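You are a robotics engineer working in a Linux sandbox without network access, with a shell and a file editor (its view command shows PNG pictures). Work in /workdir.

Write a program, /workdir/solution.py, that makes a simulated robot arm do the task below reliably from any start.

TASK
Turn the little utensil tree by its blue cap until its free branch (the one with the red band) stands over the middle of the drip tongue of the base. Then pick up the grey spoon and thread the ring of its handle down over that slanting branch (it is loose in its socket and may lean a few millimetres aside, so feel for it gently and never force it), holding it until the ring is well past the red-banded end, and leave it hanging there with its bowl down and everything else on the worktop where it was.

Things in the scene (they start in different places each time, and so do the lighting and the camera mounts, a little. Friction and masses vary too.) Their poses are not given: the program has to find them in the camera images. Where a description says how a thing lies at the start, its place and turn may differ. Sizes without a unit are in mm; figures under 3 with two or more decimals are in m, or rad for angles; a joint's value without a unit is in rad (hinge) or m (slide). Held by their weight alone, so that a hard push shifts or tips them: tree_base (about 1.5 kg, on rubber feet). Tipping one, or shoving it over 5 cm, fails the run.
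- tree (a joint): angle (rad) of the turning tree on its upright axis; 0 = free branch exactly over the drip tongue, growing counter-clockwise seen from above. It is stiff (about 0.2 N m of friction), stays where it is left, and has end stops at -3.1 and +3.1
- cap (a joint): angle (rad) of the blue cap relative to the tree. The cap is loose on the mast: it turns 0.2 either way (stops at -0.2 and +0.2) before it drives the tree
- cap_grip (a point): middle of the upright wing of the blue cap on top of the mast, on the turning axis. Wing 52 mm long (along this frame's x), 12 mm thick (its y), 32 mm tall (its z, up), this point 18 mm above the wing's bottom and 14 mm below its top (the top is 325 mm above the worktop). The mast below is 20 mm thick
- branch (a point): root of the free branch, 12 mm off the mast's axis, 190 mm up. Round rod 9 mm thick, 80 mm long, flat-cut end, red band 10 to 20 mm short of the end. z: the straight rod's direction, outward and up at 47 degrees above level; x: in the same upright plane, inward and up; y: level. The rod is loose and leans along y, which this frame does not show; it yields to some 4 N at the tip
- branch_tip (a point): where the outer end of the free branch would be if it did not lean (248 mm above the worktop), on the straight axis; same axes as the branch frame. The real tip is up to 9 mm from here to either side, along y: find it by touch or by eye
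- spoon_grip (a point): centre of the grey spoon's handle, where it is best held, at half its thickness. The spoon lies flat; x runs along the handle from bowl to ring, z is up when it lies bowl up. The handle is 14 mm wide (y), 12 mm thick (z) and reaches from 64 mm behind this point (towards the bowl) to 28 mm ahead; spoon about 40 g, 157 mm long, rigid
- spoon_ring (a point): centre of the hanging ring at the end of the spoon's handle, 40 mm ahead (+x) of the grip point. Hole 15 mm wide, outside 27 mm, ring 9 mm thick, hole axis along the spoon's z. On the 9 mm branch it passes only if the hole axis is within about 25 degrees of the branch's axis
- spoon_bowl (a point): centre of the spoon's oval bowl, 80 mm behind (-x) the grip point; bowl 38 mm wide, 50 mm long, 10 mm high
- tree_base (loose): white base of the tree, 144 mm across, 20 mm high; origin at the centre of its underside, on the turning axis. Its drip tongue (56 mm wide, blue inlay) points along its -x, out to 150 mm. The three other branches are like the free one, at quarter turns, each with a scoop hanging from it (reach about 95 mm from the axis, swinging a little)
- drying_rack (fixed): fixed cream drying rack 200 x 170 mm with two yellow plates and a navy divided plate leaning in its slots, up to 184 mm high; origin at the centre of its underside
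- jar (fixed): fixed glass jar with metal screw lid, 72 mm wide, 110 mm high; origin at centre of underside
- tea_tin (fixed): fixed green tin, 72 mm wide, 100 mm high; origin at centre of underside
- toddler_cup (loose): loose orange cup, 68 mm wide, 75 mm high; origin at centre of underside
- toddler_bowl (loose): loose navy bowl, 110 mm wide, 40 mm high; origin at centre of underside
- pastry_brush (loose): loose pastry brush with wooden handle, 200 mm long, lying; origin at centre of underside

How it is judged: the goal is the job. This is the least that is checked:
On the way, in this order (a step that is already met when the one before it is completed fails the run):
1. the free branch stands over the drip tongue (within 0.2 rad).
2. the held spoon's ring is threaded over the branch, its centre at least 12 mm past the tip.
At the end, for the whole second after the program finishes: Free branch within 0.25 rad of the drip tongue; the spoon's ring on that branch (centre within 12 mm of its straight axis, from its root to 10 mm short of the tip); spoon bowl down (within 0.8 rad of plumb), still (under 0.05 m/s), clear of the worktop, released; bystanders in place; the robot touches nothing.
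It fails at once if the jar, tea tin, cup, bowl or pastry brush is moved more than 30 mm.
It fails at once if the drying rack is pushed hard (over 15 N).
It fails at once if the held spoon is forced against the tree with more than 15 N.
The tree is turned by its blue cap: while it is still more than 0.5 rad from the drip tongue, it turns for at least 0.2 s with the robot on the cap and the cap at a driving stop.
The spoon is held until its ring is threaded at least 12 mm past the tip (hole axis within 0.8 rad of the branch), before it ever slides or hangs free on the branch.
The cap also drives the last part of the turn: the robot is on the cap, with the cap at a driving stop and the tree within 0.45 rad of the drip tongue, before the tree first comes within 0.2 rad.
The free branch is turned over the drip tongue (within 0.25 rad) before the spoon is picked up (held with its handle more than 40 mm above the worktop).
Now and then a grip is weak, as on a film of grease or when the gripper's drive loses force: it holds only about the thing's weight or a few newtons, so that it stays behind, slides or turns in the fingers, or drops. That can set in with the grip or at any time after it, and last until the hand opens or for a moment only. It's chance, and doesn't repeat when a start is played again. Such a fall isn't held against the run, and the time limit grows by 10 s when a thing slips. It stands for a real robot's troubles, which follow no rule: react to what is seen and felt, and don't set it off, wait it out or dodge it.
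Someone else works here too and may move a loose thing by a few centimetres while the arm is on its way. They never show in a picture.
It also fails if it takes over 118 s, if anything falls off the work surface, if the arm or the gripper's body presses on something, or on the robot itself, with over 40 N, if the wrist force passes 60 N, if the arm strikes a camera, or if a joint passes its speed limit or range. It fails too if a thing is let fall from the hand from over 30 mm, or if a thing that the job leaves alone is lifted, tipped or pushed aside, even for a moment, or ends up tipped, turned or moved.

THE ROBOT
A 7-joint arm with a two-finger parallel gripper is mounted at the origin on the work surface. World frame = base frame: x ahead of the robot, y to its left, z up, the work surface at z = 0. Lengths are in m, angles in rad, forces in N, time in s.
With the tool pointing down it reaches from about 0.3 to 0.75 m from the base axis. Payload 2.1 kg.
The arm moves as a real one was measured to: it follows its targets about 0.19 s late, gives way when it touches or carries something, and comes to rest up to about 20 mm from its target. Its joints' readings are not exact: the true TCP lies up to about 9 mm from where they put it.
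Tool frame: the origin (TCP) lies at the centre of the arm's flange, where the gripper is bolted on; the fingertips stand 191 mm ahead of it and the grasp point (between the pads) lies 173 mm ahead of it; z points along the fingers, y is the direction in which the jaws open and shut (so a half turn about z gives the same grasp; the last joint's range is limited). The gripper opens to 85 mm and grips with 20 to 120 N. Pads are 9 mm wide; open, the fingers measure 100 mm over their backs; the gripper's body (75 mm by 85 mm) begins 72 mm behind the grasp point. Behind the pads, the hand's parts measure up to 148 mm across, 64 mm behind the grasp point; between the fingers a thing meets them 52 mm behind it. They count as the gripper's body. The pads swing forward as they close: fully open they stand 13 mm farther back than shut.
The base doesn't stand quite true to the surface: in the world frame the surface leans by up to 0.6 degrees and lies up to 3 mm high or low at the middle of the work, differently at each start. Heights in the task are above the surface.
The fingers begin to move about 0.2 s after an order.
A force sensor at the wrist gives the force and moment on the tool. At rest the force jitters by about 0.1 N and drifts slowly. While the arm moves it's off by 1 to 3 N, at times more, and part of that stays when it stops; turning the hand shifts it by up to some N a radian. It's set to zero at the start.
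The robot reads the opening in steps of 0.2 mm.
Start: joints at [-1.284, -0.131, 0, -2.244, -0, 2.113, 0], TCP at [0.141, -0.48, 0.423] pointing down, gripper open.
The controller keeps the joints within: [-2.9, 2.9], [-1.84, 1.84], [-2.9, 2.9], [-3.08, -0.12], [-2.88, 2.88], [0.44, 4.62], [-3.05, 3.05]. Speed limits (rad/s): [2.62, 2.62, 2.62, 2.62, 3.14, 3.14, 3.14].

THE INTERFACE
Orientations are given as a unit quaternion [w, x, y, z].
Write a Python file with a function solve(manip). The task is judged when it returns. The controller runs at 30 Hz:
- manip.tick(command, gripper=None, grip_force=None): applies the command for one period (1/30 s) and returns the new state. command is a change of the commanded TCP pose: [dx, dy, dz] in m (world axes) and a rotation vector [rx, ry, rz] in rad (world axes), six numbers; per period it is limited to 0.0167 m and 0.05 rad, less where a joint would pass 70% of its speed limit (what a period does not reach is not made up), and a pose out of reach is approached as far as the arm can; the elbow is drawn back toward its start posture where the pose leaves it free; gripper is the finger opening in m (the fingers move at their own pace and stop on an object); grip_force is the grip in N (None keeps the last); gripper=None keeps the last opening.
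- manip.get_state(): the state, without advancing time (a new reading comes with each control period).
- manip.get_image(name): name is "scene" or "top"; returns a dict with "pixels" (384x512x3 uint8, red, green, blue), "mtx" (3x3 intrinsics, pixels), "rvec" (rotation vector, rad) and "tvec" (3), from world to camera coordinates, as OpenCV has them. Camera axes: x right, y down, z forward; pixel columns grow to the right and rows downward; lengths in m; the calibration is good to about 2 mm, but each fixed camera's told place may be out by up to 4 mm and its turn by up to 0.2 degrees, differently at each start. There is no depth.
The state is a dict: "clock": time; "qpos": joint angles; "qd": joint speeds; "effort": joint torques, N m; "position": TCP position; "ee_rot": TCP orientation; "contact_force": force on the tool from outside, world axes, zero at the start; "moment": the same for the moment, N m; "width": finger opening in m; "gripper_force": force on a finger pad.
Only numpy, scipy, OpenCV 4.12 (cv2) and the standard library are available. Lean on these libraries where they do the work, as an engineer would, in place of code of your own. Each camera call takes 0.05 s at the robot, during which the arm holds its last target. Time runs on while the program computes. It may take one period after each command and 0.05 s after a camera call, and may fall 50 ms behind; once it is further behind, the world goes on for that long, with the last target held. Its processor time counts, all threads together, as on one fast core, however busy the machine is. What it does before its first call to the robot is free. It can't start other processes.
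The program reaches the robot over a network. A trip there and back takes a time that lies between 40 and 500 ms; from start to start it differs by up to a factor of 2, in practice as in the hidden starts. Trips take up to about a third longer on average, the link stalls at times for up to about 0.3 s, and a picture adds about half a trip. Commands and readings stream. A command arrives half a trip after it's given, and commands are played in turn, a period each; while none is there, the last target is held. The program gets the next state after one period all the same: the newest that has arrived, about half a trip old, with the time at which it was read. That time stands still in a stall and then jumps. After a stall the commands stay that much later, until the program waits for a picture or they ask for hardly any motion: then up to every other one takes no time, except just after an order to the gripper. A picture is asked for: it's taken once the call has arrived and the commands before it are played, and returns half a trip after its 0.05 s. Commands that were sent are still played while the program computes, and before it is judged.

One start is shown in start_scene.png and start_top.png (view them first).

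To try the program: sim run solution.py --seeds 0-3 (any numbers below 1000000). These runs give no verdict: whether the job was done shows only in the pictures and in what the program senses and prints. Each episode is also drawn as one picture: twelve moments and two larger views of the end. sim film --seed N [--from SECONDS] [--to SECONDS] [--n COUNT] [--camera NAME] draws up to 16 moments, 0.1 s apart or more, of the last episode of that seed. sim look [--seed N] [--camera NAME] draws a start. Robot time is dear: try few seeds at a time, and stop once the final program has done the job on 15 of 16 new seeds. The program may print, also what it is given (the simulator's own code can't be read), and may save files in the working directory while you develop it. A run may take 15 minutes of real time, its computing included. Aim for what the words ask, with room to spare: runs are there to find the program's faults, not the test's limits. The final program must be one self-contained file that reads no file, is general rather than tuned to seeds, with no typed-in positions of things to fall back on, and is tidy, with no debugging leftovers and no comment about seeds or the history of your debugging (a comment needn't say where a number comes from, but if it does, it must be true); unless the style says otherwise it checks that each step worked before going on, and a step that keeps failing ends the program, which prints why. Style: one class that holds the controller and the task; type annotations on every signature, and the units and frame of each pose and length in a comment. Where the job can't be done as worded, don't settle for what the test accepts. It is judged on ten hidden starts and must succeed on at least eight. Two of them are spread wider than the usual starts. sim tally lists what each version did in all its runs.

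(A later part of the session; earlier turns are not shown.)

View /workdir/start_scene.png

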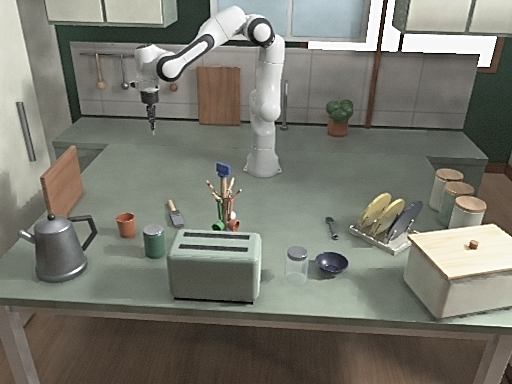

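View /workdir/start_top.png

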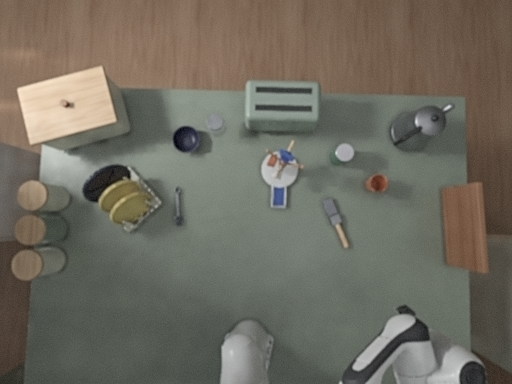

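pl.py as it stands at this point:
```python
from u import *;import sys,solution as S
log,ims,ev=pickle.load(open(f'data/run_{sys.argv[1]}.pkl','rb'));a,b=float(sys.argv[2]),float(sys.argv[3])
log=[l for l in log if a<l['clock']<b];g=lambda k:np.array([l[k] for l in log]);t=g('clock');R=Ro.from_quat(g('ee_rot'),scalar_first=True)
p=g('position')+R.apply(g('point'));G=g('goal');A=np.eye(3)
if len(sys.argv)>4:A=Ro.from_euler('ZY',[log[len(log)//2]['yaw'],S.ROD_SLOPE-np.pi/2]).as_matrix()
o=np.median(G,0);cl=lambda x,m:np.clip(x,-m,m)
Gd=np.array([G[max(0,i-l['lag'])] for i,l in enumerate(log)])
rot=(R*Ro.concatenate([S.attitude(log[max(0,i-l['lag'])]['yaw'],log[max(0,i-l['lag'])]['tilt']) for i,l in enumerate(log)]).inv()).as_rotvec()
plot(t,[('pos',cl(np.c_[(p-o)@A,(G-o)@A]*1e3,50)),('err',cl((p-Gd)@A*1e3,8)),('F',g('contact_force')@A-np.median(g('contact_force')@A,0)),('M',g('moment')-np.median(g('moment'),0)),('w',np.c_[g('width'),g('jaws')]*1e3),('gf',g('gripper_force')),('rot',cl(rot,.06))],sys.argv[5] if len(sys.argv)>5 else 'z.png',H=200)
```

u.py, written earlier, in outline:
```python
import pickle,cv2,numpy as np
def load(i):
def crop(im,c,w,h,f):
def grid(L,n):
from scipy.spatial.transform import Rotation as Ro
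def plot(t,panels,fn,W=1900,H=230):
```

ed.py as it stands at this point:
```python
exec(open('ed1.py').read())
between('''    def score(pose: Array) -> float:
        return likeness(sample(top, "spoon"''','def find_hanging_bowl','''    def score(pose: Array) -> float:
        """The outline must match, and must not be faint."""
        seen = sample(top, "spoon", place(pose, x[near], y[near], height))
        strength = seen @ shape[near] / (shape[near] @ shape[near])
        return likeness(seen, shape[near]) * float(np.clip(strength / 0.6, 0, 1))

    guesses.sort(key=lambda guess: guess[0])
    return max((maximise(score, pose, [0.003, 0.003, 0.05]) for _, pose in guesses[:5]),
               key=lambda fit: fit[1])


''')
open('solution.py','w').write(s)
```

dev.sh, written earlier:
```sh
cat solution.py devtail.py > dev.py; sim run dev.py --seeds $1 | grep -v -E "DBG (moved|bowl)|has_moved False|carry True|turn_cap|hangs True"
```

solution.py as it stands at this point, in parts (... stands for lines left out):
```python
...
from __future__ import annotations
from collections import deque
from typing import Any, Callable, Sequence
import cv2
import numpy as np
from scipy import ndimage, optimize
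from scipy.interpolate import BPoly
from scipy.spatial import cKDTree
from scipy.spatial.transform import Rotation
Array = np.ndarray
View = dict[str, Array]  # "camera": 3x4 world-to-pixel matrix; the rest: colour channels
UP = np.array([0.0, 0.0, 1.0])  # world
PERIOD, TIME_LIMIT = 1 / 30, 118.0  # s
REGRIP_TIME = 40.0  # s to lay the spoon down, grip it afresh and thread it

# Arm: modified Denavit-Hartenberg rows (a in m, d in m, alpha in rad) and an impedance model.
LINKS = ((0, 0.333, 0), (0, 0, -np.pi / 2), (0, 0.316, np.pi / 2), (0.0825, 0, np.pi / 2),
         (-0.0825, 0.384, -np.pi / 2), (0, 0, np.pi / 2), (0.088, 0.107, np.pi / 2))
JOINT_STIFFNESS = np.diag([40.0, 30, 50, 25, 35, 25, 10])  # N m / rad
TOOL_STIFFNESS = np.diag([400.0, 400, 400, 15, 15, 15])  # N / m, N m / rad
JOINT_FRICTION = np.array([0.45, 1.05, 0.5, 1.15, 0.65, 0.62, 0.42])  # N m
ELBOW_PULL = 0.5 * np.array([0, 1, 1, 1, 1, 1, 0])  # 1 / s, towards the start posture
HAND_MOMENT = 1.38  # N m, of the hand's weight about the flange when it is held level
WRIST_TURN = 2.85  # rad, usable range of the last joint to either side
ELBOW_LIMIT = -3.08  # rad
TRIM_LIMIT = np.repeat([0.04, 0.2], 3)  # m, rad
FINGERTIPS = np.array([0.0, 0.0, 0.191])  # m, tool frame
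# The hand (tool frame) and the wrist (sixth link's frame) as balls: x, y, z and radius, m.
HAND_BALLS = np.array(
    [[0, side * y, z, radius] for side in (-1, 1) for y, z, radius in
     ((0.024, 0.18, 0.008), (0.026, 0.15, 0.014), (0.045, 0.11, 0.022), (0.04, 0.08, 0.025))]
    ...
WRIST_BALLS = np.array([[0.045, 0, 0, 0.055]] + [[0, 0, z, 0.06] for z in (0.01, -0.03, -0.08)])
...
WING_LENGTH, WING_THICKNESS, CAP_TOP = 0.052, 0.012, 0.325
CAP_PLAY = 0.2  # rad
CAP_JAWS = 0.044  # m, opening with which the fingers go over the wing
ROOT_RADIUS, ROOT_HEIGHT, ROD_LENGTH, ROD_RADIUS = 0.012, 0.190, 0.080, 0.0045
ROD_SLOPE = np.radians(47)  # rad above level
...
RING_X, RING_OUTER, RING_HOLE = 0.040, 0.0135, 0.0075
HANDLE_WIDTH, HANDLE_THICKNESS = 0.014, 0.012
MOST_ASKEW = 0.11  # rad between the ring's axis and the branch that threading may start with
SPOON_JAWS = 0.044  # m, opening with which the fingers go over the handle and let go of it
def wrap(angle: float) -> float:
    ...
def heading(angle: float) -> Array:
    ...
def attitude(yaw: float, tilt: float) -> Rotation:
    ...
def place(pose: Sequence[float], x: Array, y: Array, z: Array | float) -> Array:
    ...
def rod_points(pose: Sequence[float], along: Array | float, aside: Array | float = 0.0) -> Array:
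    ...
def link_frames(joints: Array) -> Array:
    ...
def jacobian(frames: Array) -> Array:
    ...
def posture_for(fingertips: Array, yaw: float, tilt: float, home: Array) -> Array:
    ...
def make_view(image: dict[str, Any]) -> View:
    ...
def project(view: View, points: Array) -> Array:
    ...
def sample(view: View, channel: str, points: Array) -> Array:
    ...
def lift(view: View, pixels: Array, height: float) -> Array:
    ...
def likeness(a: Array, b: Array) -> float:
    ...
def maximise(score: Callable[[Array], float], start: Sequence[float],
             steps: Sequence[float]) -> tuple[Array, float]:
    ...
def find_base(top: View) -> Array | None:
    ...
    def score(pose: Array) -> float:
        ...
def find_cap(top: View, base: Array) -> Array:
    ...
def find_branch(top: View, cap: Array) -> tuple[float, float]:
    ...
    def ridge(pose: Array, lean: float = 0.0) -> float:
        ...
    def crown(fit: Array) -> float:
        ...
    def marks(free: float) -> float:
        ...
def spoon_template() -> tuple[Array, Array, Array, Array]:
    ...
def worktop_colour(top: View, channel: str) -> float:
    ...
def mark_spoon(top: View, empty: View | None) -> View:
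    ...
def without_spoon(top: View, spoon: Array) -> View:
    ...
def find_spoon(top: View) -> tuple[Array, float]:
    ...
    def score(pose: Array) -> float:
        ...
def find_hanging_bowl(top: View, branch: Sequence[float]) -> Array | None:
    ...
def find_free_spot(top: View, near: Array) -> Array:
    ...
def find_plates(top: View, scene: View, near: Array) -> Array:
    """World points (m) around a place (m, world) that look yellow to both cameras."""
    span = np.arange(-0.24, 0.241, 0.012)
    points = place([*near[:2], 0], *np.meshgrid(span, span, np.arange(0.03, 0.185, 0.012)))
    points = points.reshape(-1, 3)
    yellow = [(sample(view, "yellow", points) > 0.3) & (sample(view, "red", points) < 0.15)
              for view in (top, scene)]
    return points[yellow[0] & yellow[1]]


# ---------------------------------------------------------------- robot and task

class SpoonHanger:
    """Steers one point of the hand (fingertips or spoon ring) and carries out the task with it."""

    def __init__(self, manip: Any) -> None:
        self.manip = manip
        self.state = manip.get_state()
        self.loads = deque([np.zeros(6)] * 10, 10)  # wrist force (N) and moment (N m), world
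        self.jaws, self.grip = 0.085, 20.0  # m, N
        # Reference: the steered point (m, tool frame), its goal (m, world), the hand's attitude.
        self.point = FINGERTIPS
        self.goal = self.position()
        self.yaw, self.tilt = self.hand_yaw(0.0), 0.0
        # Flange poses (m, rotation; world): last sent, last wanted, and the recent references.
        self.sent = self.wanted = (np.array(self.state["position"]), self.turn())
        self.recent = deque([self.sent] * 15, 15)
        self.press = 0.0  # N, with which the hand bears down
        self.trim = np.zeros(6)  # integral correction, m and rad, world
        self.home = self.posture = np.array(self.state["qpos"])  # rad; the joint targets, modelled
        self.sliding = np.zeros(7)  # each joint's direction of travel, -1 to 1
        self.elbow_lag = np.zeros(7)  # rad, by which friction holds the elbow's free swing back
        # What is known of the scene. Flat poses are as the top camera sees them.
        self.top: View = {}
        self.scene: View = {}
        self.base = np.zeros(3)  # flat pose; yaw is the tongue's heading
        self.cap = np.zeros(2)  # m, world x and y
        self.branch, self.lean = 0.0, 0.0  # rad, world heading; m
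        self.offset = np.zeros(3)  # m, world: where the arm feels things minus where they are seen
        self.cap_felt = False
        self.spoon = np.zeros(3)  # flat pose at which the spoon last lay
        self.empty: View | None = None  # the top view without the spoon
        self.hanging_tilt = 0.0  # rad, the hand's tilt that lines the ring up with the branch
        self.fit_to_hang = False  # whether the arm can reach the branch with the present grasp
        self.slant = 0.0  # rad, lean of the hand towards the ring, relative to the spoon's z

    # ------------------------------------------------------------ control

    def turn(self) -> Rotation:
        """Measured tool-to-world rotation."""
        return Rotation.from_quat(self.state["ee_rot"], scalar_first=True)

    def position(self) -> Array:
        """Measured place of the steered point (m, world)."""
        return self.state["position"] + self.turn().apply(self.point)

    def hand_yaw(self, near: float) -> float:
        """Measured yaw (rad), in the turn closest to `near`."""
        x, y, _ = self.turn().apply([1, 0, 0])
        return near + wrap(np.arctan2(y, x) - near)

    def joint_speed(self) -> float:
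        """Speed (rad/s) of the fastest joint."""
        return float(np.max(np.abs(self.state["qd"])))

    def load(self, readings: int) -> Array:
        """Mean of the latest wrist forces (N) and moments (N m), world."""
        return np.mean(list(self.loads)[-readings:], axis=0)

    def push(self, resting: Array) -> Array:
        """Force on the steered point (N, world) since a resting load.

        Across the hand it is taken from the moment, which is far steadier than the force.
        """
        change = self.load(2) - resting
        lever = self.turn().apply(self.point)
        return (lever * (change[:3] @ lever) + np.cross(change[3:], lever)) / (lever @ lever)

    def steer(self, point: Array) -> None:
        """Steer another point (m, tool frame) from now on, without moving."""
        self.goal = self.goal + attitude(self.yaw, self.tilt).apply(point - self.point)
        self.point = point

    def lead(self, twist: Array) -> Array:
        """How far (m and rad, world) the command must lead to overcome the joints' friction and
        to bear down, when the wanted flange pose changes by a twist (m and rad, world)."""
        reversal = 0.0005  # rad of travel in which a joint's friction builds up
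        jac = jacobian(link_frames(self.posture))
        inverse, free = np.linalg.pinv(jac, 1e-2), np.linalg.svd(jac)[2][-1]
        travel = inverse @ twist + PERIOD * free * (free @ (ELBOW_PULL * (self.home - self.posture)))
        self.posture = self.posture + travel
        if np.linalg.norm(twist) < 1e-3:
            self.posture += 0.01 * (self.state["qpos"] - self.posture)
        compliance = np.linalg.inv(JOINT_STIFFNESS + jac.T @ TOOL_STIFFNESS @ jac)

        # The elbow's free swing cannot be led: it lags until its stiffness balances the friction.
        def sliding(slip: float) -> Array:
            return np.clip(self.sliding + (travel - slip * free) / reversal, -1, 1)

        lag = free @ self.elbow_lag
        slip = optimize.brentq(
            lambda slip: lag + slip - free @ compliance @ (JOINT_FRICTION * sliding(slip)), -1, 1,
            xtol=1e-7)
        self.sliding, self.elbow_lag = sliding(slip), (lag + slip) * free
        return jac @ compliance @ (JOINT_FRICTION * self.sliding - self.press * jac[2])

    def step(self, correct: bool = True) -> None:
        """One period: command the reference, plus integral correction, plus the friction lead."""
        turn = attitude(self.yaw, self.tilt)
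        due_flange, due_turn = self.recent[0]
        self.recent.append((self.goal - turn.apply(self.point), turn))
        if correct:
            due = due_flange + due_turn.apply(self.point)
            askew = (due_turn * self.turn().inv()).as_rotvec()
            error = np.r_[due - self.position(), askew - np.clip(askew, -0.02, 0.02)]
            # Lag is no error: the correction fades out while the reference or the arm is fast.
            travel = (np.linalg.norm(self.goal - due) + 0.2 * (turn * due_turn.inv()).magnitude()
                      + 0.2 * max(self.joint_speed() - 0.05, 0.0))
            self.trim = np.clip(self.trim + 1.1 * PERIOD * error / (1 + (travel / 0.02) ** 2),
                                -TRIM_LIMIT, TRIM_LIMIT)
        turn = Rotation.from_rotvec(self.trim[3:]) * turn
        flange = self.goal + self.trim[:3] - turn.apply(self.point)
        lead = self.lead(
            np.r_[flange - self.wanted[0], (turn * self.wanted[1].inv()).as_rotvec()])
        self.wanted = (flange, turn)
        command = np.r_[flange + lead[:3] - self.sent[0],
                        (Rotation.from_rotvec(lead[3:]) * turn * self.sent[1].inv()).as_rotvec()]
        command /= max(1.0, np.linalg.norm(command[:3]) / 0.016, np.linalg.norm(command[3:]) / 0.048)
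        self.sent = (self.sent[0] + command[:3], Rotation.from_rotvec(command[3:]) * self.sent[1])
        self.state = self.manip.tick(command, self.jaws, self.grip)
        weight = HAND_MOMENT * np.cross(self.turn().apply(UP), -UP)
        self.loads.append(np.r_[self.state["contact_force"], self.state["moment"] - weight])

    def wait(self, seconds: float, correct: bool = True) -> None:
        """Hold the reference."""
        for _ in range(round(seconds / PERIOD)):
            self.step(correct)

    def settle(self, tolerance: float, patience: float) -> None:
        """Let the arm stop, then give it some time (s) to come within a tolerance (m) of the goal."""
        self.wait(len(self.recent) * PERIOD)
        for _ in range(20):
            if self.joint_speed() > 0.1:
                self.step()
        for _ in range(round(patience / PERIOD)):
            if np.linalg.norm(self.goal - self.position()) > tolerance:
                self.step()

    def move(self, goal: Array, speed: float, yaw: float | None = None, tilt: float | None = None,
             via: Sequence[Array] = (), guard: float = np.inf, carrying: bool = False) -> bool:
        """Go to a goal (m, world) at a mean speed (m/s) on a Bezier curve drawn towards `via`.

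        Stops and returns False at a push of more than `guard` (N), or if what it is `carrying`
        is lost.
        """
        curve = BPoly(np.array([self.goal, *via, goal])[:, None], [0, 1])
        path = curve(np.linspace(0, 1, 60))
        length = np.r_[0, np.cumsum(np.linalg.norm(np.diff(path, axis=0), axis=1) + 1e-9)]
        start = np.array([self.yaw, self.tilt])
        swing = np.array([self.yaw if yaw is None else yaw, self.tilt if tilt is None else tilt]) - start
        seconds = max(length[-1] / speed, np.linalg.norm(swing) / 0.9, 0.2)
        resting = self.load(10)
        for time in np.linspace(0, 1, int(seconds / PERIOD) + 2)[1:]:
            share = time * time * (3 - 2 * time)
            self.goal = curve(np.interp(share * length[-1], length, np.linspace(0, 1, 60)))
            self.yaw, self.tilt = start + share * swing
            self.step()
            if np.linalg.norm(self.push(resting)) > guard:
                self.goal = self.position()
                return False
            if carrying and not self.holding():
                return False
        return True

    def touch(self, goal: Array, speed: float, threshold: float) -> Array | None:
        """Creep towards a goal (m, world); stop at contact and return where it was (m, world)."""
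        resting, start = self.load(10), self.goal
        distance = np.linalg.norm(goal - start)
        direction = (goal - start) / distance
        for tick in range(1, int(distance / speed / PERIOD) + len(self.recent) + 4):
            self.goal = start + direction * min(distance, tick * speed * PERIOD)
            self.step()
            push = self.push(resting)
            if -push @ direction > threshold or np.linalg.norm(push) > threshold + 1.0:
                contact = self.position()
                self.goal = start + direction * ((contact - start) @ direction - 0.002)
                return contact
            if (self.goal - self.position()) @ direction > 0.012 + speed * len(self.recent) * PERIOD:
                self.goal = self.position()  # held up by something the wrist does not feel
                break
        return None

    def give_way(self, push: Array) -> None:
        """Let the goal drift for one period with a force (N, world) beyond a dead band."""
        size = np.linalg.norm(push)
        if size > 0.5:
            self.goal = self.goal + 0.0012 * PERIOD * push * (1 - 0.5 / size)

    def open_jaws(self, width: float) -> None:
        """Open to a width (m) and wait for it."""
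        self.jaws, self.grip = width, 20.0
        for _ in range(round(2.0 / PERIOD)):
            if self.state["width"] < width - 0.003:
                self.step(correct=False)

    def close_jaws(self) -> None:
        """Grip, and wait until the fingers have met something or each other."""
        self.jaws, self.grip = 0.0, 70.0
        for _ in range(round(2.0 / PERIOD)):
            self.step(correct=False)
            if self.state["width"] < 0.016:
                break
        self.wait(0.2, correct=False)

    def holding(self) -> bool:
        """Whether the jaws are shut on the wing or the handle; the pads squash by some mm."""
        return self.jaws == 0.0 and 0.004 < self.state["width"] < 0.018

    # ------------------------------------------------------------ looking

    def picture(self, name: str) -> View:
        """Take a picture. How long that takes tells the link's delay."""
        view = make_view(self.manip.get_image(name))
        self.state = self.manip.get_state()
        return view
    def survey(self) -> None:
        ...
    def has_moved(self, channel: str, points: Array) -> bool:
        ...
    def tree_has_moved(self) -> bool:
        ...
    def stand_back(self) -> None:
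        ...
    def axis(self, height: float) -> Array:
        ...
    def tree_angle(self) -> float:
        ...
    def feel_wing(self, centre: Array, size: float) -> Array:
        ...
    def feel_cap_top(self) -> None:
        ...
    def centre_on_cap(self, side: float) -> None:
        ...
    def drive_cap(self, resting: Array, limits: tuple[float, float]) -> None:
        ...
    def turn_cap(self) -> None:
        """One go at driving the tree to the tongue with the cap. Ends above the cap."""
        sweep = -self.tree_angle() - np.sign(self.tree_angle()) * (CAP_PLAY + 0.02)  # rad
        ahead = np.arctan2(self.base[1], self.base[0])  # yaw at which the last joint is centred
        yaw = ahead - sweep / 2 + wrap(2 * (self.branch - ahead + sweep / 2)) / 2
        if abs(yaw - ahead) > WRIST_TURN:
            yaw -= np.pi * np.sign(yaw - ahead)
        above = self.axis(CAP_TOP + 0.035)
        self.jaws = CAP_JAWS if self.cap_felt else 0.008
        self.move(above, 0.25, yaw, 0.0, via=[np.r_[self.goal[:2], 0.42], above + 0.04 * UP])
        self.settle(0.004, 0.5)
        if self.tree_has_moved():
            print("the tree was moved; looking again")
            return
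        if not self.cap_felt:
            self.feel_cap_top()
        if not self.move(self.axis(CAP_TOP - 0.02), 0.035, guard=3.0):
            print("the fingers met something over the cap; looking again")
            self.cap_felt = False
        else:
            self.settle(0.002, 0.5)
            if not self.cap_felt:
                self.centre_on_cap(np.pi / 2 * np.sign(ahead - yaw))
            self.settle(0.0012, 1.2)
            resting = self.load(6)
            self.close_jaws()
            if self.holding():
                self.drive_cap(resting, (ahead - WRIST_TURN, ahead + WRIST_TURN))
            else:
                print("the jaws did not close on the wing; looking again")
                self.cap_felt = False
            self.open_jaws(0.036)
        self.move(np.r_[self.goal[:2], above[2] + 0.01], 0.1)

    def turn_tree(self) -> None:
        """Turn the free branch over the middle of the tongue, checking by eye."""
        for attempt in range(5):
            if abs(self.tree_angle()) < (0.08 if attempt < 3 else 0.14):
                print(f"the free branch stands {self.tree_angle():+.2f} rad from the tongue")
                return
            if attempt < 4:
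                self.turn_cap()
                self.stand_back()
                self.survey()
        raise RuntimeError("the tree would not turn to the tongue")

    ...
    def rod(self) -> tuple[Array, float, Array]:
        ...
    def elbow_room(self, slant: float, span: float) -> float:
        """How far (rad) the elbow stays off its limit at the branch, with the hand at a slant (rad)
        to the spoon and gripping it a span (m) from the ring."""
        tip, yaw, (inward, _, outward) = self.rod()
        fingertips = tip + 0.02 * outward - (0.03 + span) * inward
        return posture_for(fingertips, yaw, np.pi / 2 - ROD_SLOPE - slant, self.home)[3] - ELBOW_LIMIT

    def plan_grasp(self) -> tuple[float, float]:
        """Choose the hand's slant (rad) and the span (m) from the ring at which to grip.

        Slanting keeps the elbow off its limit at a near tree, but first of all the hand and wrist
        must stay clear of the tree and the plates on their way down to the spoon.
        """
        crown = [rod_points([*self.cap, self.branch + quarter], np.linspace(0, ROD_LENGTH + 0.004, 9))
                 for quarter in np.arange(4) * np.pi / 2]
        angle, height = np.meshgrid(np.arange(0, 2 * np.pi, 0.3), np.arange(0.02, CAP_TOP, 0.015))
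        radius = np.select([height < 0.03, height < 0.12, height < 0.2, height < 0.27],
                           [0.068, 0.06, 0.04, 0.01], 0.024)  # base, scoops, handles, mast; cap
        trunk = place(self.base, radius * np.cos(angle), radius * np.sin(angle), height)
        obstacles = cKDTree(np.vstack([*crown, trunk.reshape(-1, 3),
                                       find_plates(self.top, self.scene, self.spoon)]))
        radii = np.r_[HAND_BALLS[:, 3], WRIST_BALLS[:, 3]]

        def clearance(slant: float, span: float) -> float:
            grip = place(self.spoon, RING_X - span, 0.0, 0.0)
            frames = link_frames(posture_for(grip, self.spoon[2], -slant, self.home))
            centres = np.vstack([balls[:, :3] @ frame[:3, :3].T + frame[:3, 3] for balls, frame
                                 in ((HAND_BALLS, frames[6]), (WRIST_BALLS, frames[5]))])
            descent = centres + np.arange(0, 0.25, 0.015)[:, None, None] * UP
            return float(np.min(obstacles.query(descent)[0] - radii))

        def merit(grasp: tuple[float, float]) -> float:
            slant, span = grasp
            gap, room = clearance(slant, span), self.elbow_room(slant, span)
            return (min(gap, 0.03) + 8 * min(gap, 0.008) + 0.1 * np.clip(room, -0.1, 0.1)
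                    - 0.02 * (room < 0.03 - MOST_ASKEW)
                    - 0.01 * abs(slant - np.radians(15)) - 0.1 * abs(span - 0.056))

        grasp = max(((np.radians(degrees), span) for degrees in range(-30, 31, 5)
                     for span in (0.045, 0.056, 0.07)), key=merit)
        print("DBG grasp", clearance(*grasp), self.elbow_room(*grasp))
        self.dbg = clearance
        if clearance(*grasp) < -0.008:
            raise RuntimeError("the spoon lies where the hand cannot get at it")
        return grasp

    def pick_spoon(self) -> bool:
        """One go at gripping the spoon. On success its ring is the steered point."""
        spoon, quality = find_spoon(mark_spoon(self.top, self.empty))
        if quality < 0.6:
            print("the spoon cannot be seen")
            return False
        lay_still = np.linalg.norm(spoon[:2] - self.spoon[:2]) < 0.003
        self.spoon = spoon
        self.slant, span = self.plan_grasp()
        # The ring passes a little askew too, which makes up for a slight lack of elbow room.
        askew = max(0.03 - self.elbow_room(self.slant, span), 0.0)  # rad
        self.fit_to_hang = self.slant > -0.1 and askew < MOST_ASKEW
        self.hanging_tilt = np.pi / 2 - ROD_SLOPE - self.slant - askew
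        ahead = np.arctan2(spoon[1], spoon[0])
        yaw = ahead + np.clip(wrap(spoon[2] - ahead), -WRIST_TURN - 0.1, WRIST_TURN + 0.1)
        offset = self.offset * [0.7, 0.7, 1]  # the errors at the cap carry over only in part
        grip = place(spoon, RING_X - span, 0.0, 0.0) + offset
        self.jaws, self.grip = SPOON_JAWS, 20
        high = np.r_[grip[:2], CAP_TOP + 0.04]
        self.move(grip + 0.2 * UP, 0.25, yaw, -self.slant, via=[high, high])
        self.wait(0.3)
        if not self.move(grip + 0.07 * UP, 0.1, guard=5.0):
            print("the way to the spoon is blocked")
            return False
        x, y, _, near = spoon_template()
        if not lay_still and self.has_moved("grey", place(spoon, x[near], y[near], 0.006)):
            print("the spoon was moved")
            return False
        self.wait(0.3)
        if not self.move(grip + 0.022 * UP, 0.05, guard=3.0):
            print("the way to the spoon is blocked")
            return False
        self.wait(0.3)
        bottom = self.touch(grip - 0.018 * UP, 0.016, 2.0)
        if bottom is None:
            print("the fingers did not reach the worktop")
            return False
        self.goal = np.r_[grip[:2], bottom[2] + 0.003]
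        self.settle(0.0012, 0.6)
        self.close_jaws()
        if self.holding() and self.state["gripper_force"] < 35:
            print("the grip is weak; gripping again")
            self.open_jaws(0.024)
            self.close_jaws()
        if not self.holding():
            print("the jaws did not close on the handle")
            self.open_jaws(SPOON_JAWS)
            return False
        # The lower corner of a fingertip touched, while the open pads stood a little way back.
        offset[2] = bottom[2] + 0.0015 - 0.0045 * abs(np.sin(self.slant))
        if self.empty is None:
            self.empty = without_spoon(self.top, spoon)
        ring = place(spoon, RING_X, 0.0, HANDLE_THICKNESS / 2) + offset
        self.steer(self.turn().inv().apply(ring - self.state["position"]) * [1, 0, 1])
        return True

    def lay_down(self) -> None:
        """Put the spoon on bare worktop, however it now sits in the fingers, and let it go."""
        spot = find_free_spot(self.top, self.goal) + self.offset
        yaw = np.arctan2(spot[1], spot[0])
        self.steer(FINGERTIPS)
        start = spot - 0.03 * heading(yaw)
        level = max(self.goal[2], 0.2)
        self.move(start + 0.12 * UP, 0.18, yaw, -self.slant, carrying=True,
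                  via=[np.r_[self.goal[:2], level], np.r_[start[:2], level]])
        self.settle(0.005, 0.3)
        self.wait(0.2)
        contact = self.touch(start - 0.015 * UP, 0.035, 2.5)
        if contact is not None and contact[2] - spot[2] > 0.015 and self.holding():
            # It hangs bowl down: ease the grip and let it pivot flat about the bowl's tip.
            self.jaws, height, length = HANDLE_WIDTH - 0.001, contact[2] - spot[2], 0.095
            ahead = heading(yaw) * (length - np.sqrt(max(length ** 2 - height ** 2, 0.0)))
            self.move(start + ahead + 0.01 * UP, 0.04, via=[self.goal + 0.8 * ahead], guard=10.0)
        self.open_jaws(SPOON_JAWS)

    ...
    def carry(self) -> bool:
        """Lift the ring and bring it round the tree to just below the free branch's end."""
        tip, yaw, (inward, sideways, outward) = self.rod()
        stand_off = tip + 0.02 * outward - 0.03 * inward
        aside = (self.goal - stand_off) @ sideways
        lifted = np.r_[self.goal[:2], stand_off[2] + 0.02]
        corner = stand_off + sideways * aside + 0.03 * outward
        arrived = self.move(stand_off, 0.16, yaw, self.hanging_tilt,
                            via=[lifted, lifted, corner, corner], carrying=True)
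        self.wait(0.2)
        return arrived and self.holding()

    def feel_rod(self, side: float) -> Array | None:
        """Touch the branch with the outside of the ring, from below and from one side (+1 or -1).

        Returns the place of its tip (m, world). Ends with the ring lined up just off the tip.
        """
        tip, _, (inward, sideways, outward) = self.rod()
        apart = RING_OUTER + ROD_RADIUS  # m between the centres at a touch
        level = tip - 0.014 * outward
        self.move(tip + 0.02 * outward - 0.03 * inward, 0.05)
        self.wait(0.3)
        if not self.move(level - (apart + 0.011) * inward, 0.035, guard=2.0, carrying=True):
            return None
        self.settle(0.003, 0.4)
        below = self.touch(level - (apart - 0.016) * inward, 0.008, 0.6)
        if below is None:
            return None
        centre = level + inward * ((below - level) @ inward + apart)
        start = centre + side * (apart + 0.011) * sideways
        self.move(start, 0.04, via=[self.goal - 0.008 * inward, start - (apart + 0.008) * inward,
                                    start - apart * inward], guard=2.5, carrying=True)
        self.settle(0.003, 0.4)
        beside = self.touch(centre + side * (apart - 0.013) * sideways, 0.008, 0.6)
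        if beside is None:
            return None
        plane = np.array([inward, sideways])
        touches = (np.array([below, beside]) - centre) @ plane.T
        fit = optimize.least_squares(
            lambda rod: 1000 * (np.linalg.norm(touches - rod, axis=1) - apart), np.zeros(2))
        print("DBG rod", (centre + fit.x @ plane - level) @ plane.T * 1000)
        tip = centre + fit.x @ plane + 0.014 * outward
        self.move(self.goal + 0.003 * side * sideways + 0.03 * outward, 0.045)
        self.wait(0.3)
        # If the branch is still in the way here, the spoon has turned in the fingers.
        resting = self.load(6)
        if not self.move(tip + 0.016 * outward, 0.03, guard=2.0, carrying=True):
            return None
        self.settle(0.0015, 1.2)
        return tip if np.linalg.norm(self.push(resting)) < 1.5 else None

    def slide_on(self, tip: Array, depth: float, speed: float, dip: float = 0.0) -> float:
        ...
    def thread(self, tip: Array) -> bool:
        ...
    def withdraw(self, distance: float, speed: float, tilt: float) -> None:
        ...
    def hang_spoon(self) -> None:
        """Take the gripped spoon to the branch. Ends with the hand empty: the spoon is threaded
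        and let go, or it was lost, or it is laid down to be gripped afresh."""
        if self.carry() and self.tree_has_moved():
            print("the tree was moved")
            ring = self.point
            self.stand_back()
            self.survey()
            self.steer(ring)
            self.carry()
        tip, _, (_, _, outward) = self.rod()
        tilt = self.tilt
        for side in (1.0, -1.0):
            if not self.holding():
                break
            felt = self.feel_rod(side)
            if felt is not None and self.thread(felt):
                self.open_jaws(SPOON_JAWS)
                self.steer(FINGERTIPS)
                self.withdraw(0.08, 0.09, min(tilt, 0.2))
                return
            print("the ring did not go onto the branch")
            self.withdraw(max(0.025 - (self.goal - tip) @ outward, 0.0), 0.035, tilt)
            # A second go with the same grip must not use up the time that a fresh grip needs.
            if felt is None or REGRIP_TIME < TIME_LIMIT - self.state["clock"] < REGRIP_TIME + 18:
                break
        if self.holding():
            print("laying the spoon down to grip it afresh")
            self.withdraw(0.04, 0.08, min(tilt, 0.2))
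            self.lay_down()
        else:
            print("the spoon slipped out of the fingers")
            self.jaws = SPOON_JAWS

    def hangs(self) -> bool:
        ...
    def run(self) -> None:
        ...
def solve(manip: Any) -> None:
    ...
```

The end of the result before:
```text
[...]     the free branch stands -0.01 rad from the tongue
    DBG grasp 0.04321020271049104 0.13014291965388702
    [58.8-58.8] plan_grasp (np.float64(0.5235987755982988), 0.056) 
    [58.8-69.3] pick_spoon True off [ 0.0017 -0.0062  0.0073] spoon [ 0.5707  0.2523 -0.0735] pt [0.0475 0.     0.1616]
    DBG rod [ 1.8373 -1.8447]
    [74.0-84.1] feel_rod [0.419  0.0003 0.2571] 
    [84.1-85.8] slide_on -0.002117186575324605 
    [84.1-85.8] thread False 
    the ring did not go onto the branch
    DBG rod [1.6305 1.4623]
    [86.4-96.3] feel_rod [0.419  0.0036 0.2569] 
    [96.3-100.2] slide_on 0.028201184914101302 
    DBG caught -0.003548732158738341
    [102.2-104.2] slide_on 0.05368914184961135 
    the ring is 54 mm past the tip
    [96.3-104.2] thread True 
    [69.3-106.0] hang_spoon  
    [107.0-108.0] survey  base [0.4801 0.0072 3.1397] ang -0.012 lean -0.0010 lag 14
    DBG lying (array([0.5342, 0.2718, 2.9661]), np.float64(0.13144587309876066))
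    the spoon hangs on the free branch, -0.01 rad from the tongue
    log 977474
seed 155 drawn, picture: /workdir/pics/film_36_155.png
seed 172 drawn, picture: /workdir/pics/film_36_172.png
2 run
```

```bash
cd /workdir; python3 pl.py 977474 74 105 rod
```

View /workdir/z.png

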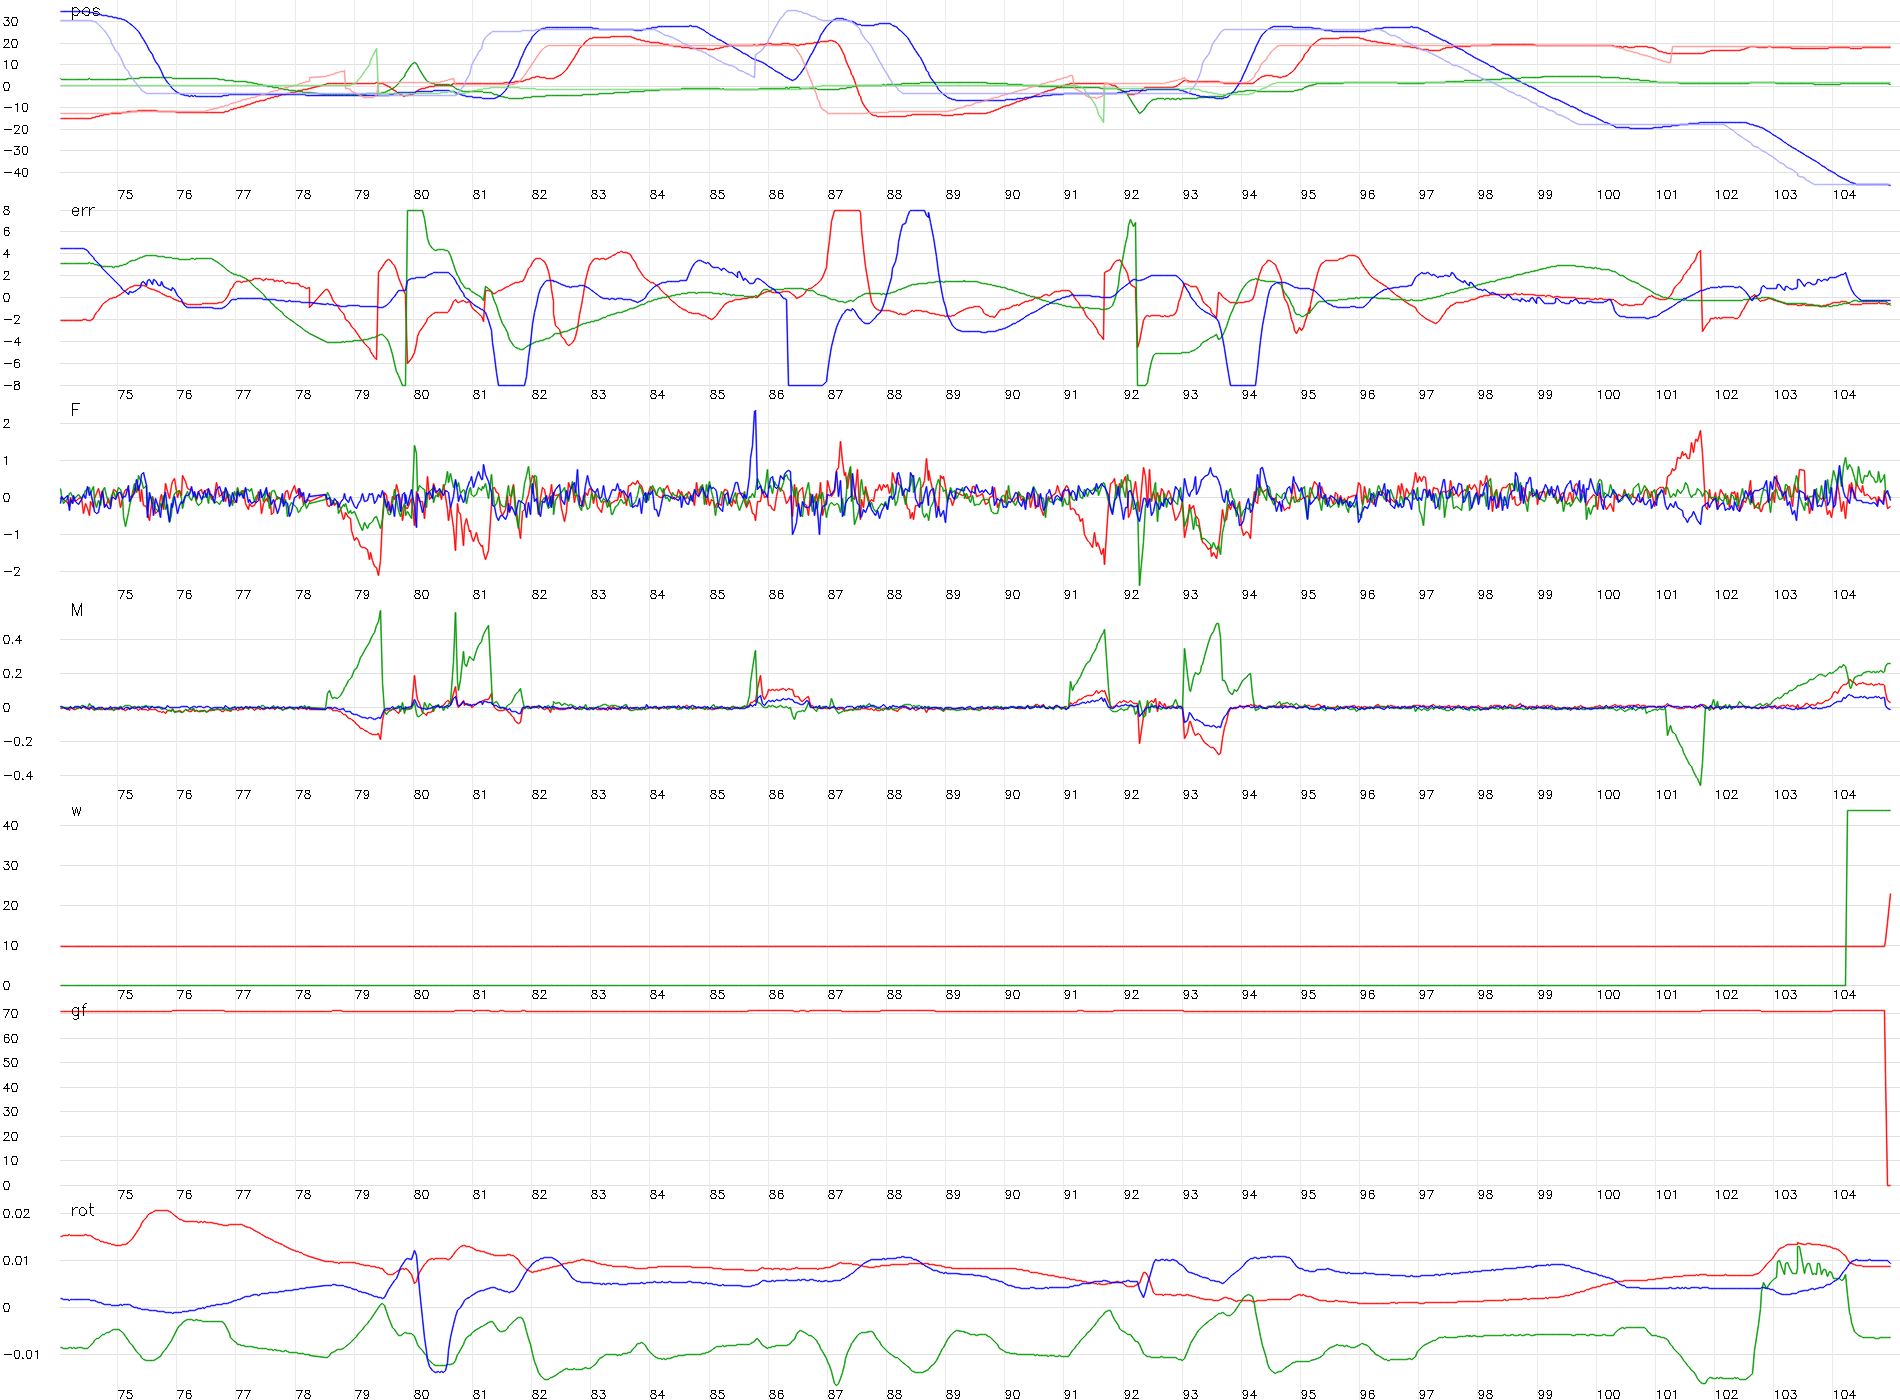

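```bash
cd /workdir; cat > a9.py <<'E'
from u import *;import solution as S,glob
np.set_printoptions(precision=2,suppress=True,linewidth=200)
for f in sorted(glob.glob('data/run_*')):
    log,_,ev=pickle.load(open(f,'rb'));A=[];y=[]
    for l in log[::2]:
        if abs(l['qd']).max()>.5 or l['gripper_force']>0 and l['clock']<35:continue
        F=S.link_frames(l['qpos'])
        for i in range(7):
            if abs(l['qd'][i])<.006:continue
            r=np.zeros(28+21);zg=np.cross([0,0,9.81],F[i,:3,2])
            for j in range(i,7):r[4*j]=zg@(F[j,:3,3]-F[i,:3,3]);r[4*j+1:4*j+4]=zg@F[j,:3,:3]
            r[28+i]=np.sign(l['qd'][i]);r[35+i]=l['qd'][i];r[42+i]=1;A.append(r);y.append(l['effort'][i])
    A=np.array(A);y=np.array(y);w=np.ones(len(y))
    for k in range(6):x=np.linalg.lstsq(A*w[:,None],y*w,rcond=1e-6)[0];e=A@x-y;w=1/np.sqrt(1+(e/.08)**2)
    E=[]
    for n,a,b in ev:
        if n=='thread':
            L=[l for l in log if a+1.1<l['clock']<a+2.6];B=Ro.from_euler('ZY',[L[0]['yaw'],S.ROD_SLOPE-np.pi/2]).as_matrix()
            E.append(np.abs(np.array([l['position']+Ro.from_quat(l['ee_rot'],scalar_first=True).apply(l['point'])-l['goal'] for l in L])@B).max(0)[:2]*1e3)
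    print(f,x[28:35],np.median(abs(e)).round(2),E)
E
python3 a9.py
```

```text
data/run_12007.pkl [1.04 0.98 0.75 0.93 0.82 0.72 0.54] 0.03 [array([1.79, 1.62])]
data/run_13262.pkl [0.96 1.25 0.82 0.94 0.82 0.71 0.54] 0.03 [array([0.54, 0.36])]
data/run_26870.pkl [0.97 0.95 0.8  0.94 0.83 0.72 0.53] 0.03 [array([0.89, 2.19])]
data/run_372.pkl [0.96 1.57 0.78 0.97 0.82 0.72 0.54] 0.03 [array([1.81, 2.27])]
data/run_8467.pkl [0.95 1.09 0.8  0.96 0.81 0.71 0.54] 0.03 [array([1.73, 1.56])]
data/run_971279.pkl [1.   0.92 0.82 0.92 0.8  0.72 0.54] 0.04 [array([1.56, 1.82])]
data/run_972474.pkl [0.93 1.08 0.81 0.96 0.82 0.72 0.54] 0.03 [array([2.62, 0.89])]
data/run_975413.pkl [0.89 0.92 0.73 0.97 0.81 0.73 0.53] 0.04 [array([0.72, 2.42])]
data/run_977474.pkl [0.95 0.84 0.8  0.96 0.82 0.72 0.54] 0.03 [array([11.83,  0.83]), array([1.08, 2.34])]
data/run_979261.pkl [0.97 1.11 0.79 1.   0.82 0.71 0.54] 0.03 [array([0.45, 1.01])]
data/run_979755.pkl [0.92 0.92 0.79 0.92 0.84 0.71 0.54] 0.04 [array([1.35, 3.14])]
data/run_981970.pkl [1.04 0.86 0.8  0.96 0.79 0.72 0.54] 0.03 [array([1.8 , 0.58])]
data/run_986354.pkl [0.97 1.02 0.81 0.96 0.82 0.73 0.54] 0.04 [array([1.05, 2.02])]
data/run_993462.pkl [0.86 0.87 0.85 0.95 0.81 0.72 0.55] 0.03 [array([2.68, 2.65])]
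data/run_998182.pkl [0.96 0.92 0.81 0.95 0.82 0.71 0.54] 0.04 [array([1.38, 2.56])]
```

```bash
cd /workdir; cat > ed.py <<'E'
exec(open('ed1.py').read())
rep('[0.45, 1.05, 0.5, 1.15, 0.65, 0.62, 0.42]','[0.92, 0.98, 0.76, 0.95, 0.78, 0.67, 0.5]')
rep('guard: float = np.inf, carrying: bool = False) -> bool:','guard: float = np.inf,\n             resting: Array | None = None) -> bool:')
rep('''        Stops and returns False at a push of more than `guard` (N), or if what it is `carrying`
        is lost.
''','''        Stops and returns False if what it holds is lost, or at a push of more than `guard` (N)
        beyond the `resting` load, which is by default the present one.
''')
rep('''        resting = self.load(10)
        for time''','''        resting = self.load(10) if resting is None else resting
        for time''')
rep('if carrying and not self.holding():','if self.emptied():')
s=s.replace(', carrying=True,\n',',\n').replace(', carrying=True','')
rep('''            if (self.goal - self.position()) @ direction > 0.012 + speed * len(self.recent) * PERIOD:
                self.goal = self.position()  # held up by something the wrist does not feel
''','''            behind = (self.goal - self.position()) @ direction - speed * len(self.recent) * PERIOD
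            if behind > 0.012 or self.emptied():  # the wrist does not feel what holds up the arm
                self.goal = self.position()
''')
rep('''    # ------------------------------------------------------------ looking
''','''    def emptied(self) -> bool:
        """Whether the jaws are shut on nothing."""
        return self.jaws == 0.0 and self.state["width"] <= 0.004

    # ------------------------------------------------------------ looking
''')
rep('''        self.jaws, self.grip = 0.0, 70.0
        for _ in range(round(2.0 / PERIOD)):
            self.step(correct=False)
            if self.state["width"] < 0.016:
                break
        self.wait(0.2, correct=False)
''','''        self.jaws, self.grip = 0.0, 70.0
        self.wait(len(self.recent) * PERIOD + 0.1, correct=False)
        for _ in range(round(1.5 / PERIOD)):
            if self.state["width"] > 0.016:
                self.step(correct=False)
        self.wait(0.2, correct=False)
''')
between('        self.settle(0.003, 0.4)\n        below =','        self.settle(0.003, 0.4)\n        beside','''        self.settle(0.003, 0.4)
        resting = self.load(10)
        below = self.touch(level - (apart - 0.016) * inward, 0.008, 0.6)
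        if below is None:
            return None
        centre = level + inward * ((below - level) @ inward + apart)
        start = centre + side * (apart + 0.011) * sideways
        under = self.goal - 0.008 * inward
        self.move(under, 0.04)
        self.wait(0.3)
        if not self.move(start, 0.04, via=[under + start - centre] * 2, guard=3.5, resting=resting):
            return None
''')
rep('''        resting = self.load(6)
        if not self.move(tip + 0.016 * outward, 0.03, guard=2.0):''','''        if not self.move(tip + 0.016 * outward, 0.03, guard=2.5, resting=resting):''')
rep('''            print("the ring did not go onto the branch")
            self.withdraw(max(0.025''','''            print("the ring did not go onto the branch")
            if self.emptied():
                self.jaws = 0.02
            self.withdraw(max(0.025''')
rep('''            self.withdraw(0.04, 0.08, min(tilt, 0.2))
            self.lay_down()''','''            self.withdraw(0.045, 0.06, tilt)
            self.lay_down()''')
rep('''            return (min(gap, 0.03) + 8 * min(gap, 0.008) + 0.1 * np.clip(room, -0.1, 0.1)
                    - 0.02 * (room < 0.03 - MOST_ASKEW)
''','''            reach = 0.1 * min(room, 0.1) if self.can_hang(slant, room) else -0.03
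            return (min(gap, 0.03) + 8 * min(gap, 0.008) + reach
''')
between('        # The ring passes a little askew','        ahead = np.arctan2(spoon[1]','''        room = self.elbow_room(self.slant, span)
        self.fit_to_hang = self.can_hang(self.slant, room)
        self.hanging_tilt = np.pi / 2 - ROD_SLOPE - self.slant - max(ELBOW_MARGIN - room, 0.0)
''')
rep('''    def plan_grasp''','''    @staticmethod
    def can_hang(slant: float, room: float) -> bool:
        """Whether a grasp with this slant (rad) and elbow room (rad) will do at the branch.

        The ring passes a little askew too, and each rad of that gains about a rad of room.
        """
        return slant > -0.1 and ELBOW_MARGIN - room < MOST_ASKEW

    def plan_grasp''')
rep('ELBOW_LIMIT = -3.08  # rad','ELBOW_LIMIT, ELBOW_MARGIN = -3.08, 0.03  # rad')
rep('(0.08 if attempt < 3 else 0.14)','(0.1 if attempt < 2 else 0.15)')
rep('if quality < 0.6:','if quality < 0.62:')
open('solution.py','w').write(s)
E
python3 ed.py; grep -n carrying solution.py; sh dev.sh 155,167,30,31; python3 a9.py | cut -d']' -f2-
```

```text
seed 155: ran (90.32 s, 3.77 s of it while the program computed)
  peaks (forces smoothed over 0.04 s; joint_speed as a share of its limit): {'wrist_N': 15.89, 'joint_speed': 0.58}
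  printed:
    [0.0-0.8] survey  base [0.4813 0.0071 3.1389] ang 1.408 lean -0.0059 lag 14
    [10.0-24.2] centre_on_cap  off [ 0.0017 -0.0066  0.0074] spoon [0. 0. 0.] pt [0.    0.    0.191]
    [25.5-29.5] drive_cap  
    [32.0-33.0] survey  base [0.4814 0.007  3.1376] ang -0.020 lean -0.0034 lag 14
    the free branch stands -0.02 rad from the tongue
    DBG grasp 0.043228014477147796 0.13190285374504862
    [33.0-33.0] plan_grasp (np.float64(0.5235987755982988), 0.056) 
    [33.0-43.1] pick_spoon True off [ 0.0017 -0.0066  0.0074] spoon [ 0.571   0.2524 -0.0741] pt [0.0474 0.     0.1618]
    [43.1-44.3] carry False 
    the spoon slipped out of the fingers
    [43.1-44.3] hang_spoon  
    [46.5-47.6] survey  base [0.4815 0.0069 3.1374] ang -0.014 lean -0.0043 lag 14
    DBG lying (array([0.5722, 0.2556, 6.2026]), np.float64(0.9637945294380188))
    [47.6-47.6] hangs False 
    DBG grasp 0.04326894201053271 0.13250745269741548
    [47.6-47.6] plan_grasp (np.float64(0.5235987755982988), 0.056) 
    [47.6-58.5] pick_spoon True off [ 0.0017 -0.0066  0.0074] spoon [0.5722 0.2556 6.2026] pt [0.0471 0.     0.1621]
    DBG rod [1.477  1.9619]
    [63.3-75.3] feel_rod [0.4192 0.0052 0.2569] 
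    [75.3-79.1] slide_on 0.02864780719431224 
    DBG caught -0.0030119933136461114
    [81.1-83.1] slide_on 0.05106479704315755 
    the ring is 51 mm past the tip
    [75.3-83.1] thread True 
    [58.5-84.8] hang_spoon  
    [85.7-86.8] survey  base [0.4803 0.007  3.1385] ang -0.019 lean -0.0032 lag 14
    DBG lying (array([0.2034, 0.1991, 2.1962]), np.float64(0.14370883362216524))
    the spoon hangs on the free branch, -0.02 rad from the tongue
    log 977474
seed 167: ran (77.23 s, 2.94 s of it while the program computed)
  peaks (forces smoothed over 0.04 s; joint_speed as a share of its limit): {'wrist_N': 17.61, 'joint_speed': 0.57}; upsets: ['spoon was moved 17 mm at 34.3 s']
  printed:
    [0.0-0.6] survey  base [ 0.4759 -0.115   2.7832] ang 2.109 lean -0.0017 lag 11
    [9.7-20.8] centre_on_cap  off [-0.0015 -0.005   0.0048] spoon [0. 0. 0.] pt [0.    0.    0.191]
    [22.7-27.5] drive_cap  
    [30.3-31.1] survey  base [ 0.4758 -0.1157  2.7642] ang -0.019 lean 0.0016 lag 12
    the free branch stands -0.02 rad from the tongue
    DBG grasp 0.03640958197785332 0.10097165986122603
    [31.1-31.1] plan_grasp (np.float64(0.5235987755982988), 0.07) 
    [34.9-35.2] has_moved True 
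    the spoon was moved
    [31.1-35.2] pick_spoon False off [-0.0015 -0.005   0.0048] spoon [0.4281 0.2843 0.2736] pt [0.    0.    0.191]
    [37.2-37.9] survey  base [ 0.4759 -0.1158  2.7639] ang -0.019 lean 0.0013 lag 11
    DBG grasp 0.026075601882914454 0.10165485240739924
    [37.9-37.9] plan_grasp (np.float64(0.5235987755982988), 0.07) 
    [37.9-47.3] pick_spoon True off [-0.0015 -0.005   0.0048] spoon [0.446  0.2874 0.2859] pt [ 0.059  -0.      0.1542]
    DBG rod [-0.5882  5.0408]
    [52.0-62.7] feel_rod [ 0.4138 -0.0913  0.2529] 
    [62.7-66.5] slide_on 0.02858733466827605 
    DBG caught -0.0025896752296553274
    [68.3-70.2] slide_on 0.05099969126672919 
    the ring is 51 mm past the tip
    [62.7-70.2] thread True 
    [47.3-71.9] hang_spoon  
    [73.2-74.0] survey  base [ 0.475  -0.1154  2.7637] ang -0.021 lean 0.0007 lag 11
    DBG lying (array([0.1187, 0.2205, 6.1433]), np.float64(0.4456857144832611))
    the spoon hangs on the free branch, -0.02 rad from the tongue
    log 4598
seed 30: ran (82.17 s, 2.67 s of it while the program computed)
  peaks (forces smoothed over 0.04 s; joint_speed as a share of its limit): {'wrist_N': 16.88, 'joint_speed': 0.53}
  printed:
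    [0.0-0.6] survey  base [ 0.506  -0.1538  3.1109] ang 2.142 lean -0.0038 lag 12
    [10.2-24.7] centre_on_cap  off [ 0.0039 -0.0064  0.0051] spoon [0. 0. 0.] pt [0.    0.    0.191]
    [25.9-31.0] drive_cap  
    [34.0-34.8] survey  base [ 0.507  -0.155   3.0857] ang -0.060 lean 0.0033 lag 12
    the free branch stands -0.06 rad from the tongue
    DBG grasp 0.11412026671421321 0.12285635660436034
    [34.8-34.8] plan_grasp (np.float64(0.3490658503988659), 0.056) 
    the fingers did not reach the worktop
    [34.8-40.7] pick_spoon False off [ 0.0039 -0.0064  0.0051] spoon [0.5025 0.2332 5.9152] pt [0.    0.    0.191]
    [42.9-43.9] survey  base [ 0.507  -0.155   3.0847] ang -0.059 lean 0.0025 lag 12
    DBG grasp 0.11402696976828341 0.1178498026041459
    [43.9-43.9] plan_grasp (np.float64(0.3490658503988659), 0.056) 
    [43.9-53.3] pick_spoon True off [ 0.0039 -0.0064  0.0051] spoon [0.5031 0.2333 5.9208] pt [0.0508 0.     0.1696]
    DBG rod [1.4671 7.9542]
    [58.1-67.6] feel_rod [ 0.4432 -0.1463  0.2546] 
    [67.6-71.4] slide_on 0.0282805510697186 
    DBG caught -0.002152790863605657
    [73.1-75.0] slide_on 0.05396423024301249 
    the ring is 54 mm past the tip
    [67.6-75.0] thread True 
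    [53.3-76.7] hang_spoon  
    [78.2-79.0] survey  base [ 0.5057 -0.155   3.087 ] ang -0.063 lean 0.0034 lag 12
    DBG lying (array([ 0.1331,  0.2493, -0.001 ]), np.float64(0.5357005596160889))
    the spoon hangs on the free branch, -0.06 rad from the tongue
    log 5430
seed 31: ran (84.13 s, 2.62 s of it while the program computed)
  peaks (forces smoothed over 0.04 s; joint_speed as a share of its limit): {'wrist_N': 16.97, 'joint_speed': 0.53}; upsets: ['spoon was moved 18 mm at 38.5 s']
  printed:
    [0.0-0.8] survey  base [ 0.6207 -0.1569  3.0211] ang 1.958 lean -0.0062 lag 13
    [10.1-25.7] centre_on_cap  off [-0.0033 -0.0069  0.0074] spoon [0. 0. 0.] pt [0.    0.    0.191]
    [27.1-31.4] drive_cap  
    [34.9-36.0] survey  base [ 0.6204 -0.1563  3.0266] ang -0.034 lean -0.0045 lag 15
    the free branch stands -0.03 rad from the tongue
    DBG grasp 0.047740229501358575 0.2932924895737754
    [36.0-36.0] plan_grasp (np.float64(0.2617993877991494), 0.056) 
    [40.0-40.4] has_moved True 
    the spoon was moved
    [36.0-40.4] pick_spoon False off [-0.0033 -0.0069  0.0074] spoon [0.3793 0.3748 0.5826] pt [0.    0.    0.191]
    [42.6-43.4] survey  base [ 0.6204 -0.1564  3.0251] ang -0.030 lean -0.0053 lag 12
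    DBG grasp 0.0338101577221559 0.29280782013878737
    [43.4-43.4] plan_grasp (np.float64(0.2617993877991494), 0.056) 
    [43.4-53.5] pick_spoon True off [-0.0033 -0.0069  0.0074] spoon [0.3798 0.3935 0.5873] pt [ 0.0525 -0.      0.1735]
    DBG rod [-1.6283  6.752 ]
    [59.4-68.5] feel_rod [ 0.5497 -0.1447  0.2548] 
    [68.5-72.3] slide_on 0.028821731359938048 
    DBG caught -0.0028005178803599167
    [74.2-76.2] slide_on 0.05024031232928651 
    the ring is 50 mm past the tip
    [68.5-76.2] thread True 
    [53.5-78.0] hang_spoon  
    [79.8-80.8] survey  base [ 0.6205 -0.1565  3.0241] ang -0.028 lean -0.0090 lag 13
    DBG lying (array([0.1545, 0.2384, 0.2472]), np.float64(0.550505518913269))
    the spoon hangs on the free branch, -0.03 rad from the tongue
    log 963426
seed 30 drawn, picture: /workdir/pics/film_40_30.png
seed 31 drawn, picture: /workdir/pics/film_40_31.png
seed 155 drawn, picture: /workdir/pics/film_40_155.png
seed 167 drawn, picture: /workdir/pics/film_40_167.png
4 run
 0.03 [array([1.79, 1.62])]
 0.03 [array([0.54, 0.36])]
 0.03 [array([0.89, 2.19])]
 0.03 [array([1.81, 2.27])]
 0.02 [array([0.78, 0.56])]
 0.03 [array([0.21, 0.62])]
 0.03 [array([1.73, 1.56])]
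 0.06 [array([0.31, 0.85])]
 0.04 [array([1.56, 1.82])]
 0.03 [array([2.62, 0.89])]
 0.04 [array([0.72, 2.42])]
 0.03 [array([0.4 , 1.06])]
 0.03 [array([0.45, 1.01])]
 0.04 [array([1.35, 3.14])]
 0.03 [array([1.8 , 0.58])]
 0.04 [array([1.05, 2.02])]
 0.03 [array([2.68, 2.65])]
 0.04 [array([1.38, 2.56])]
```

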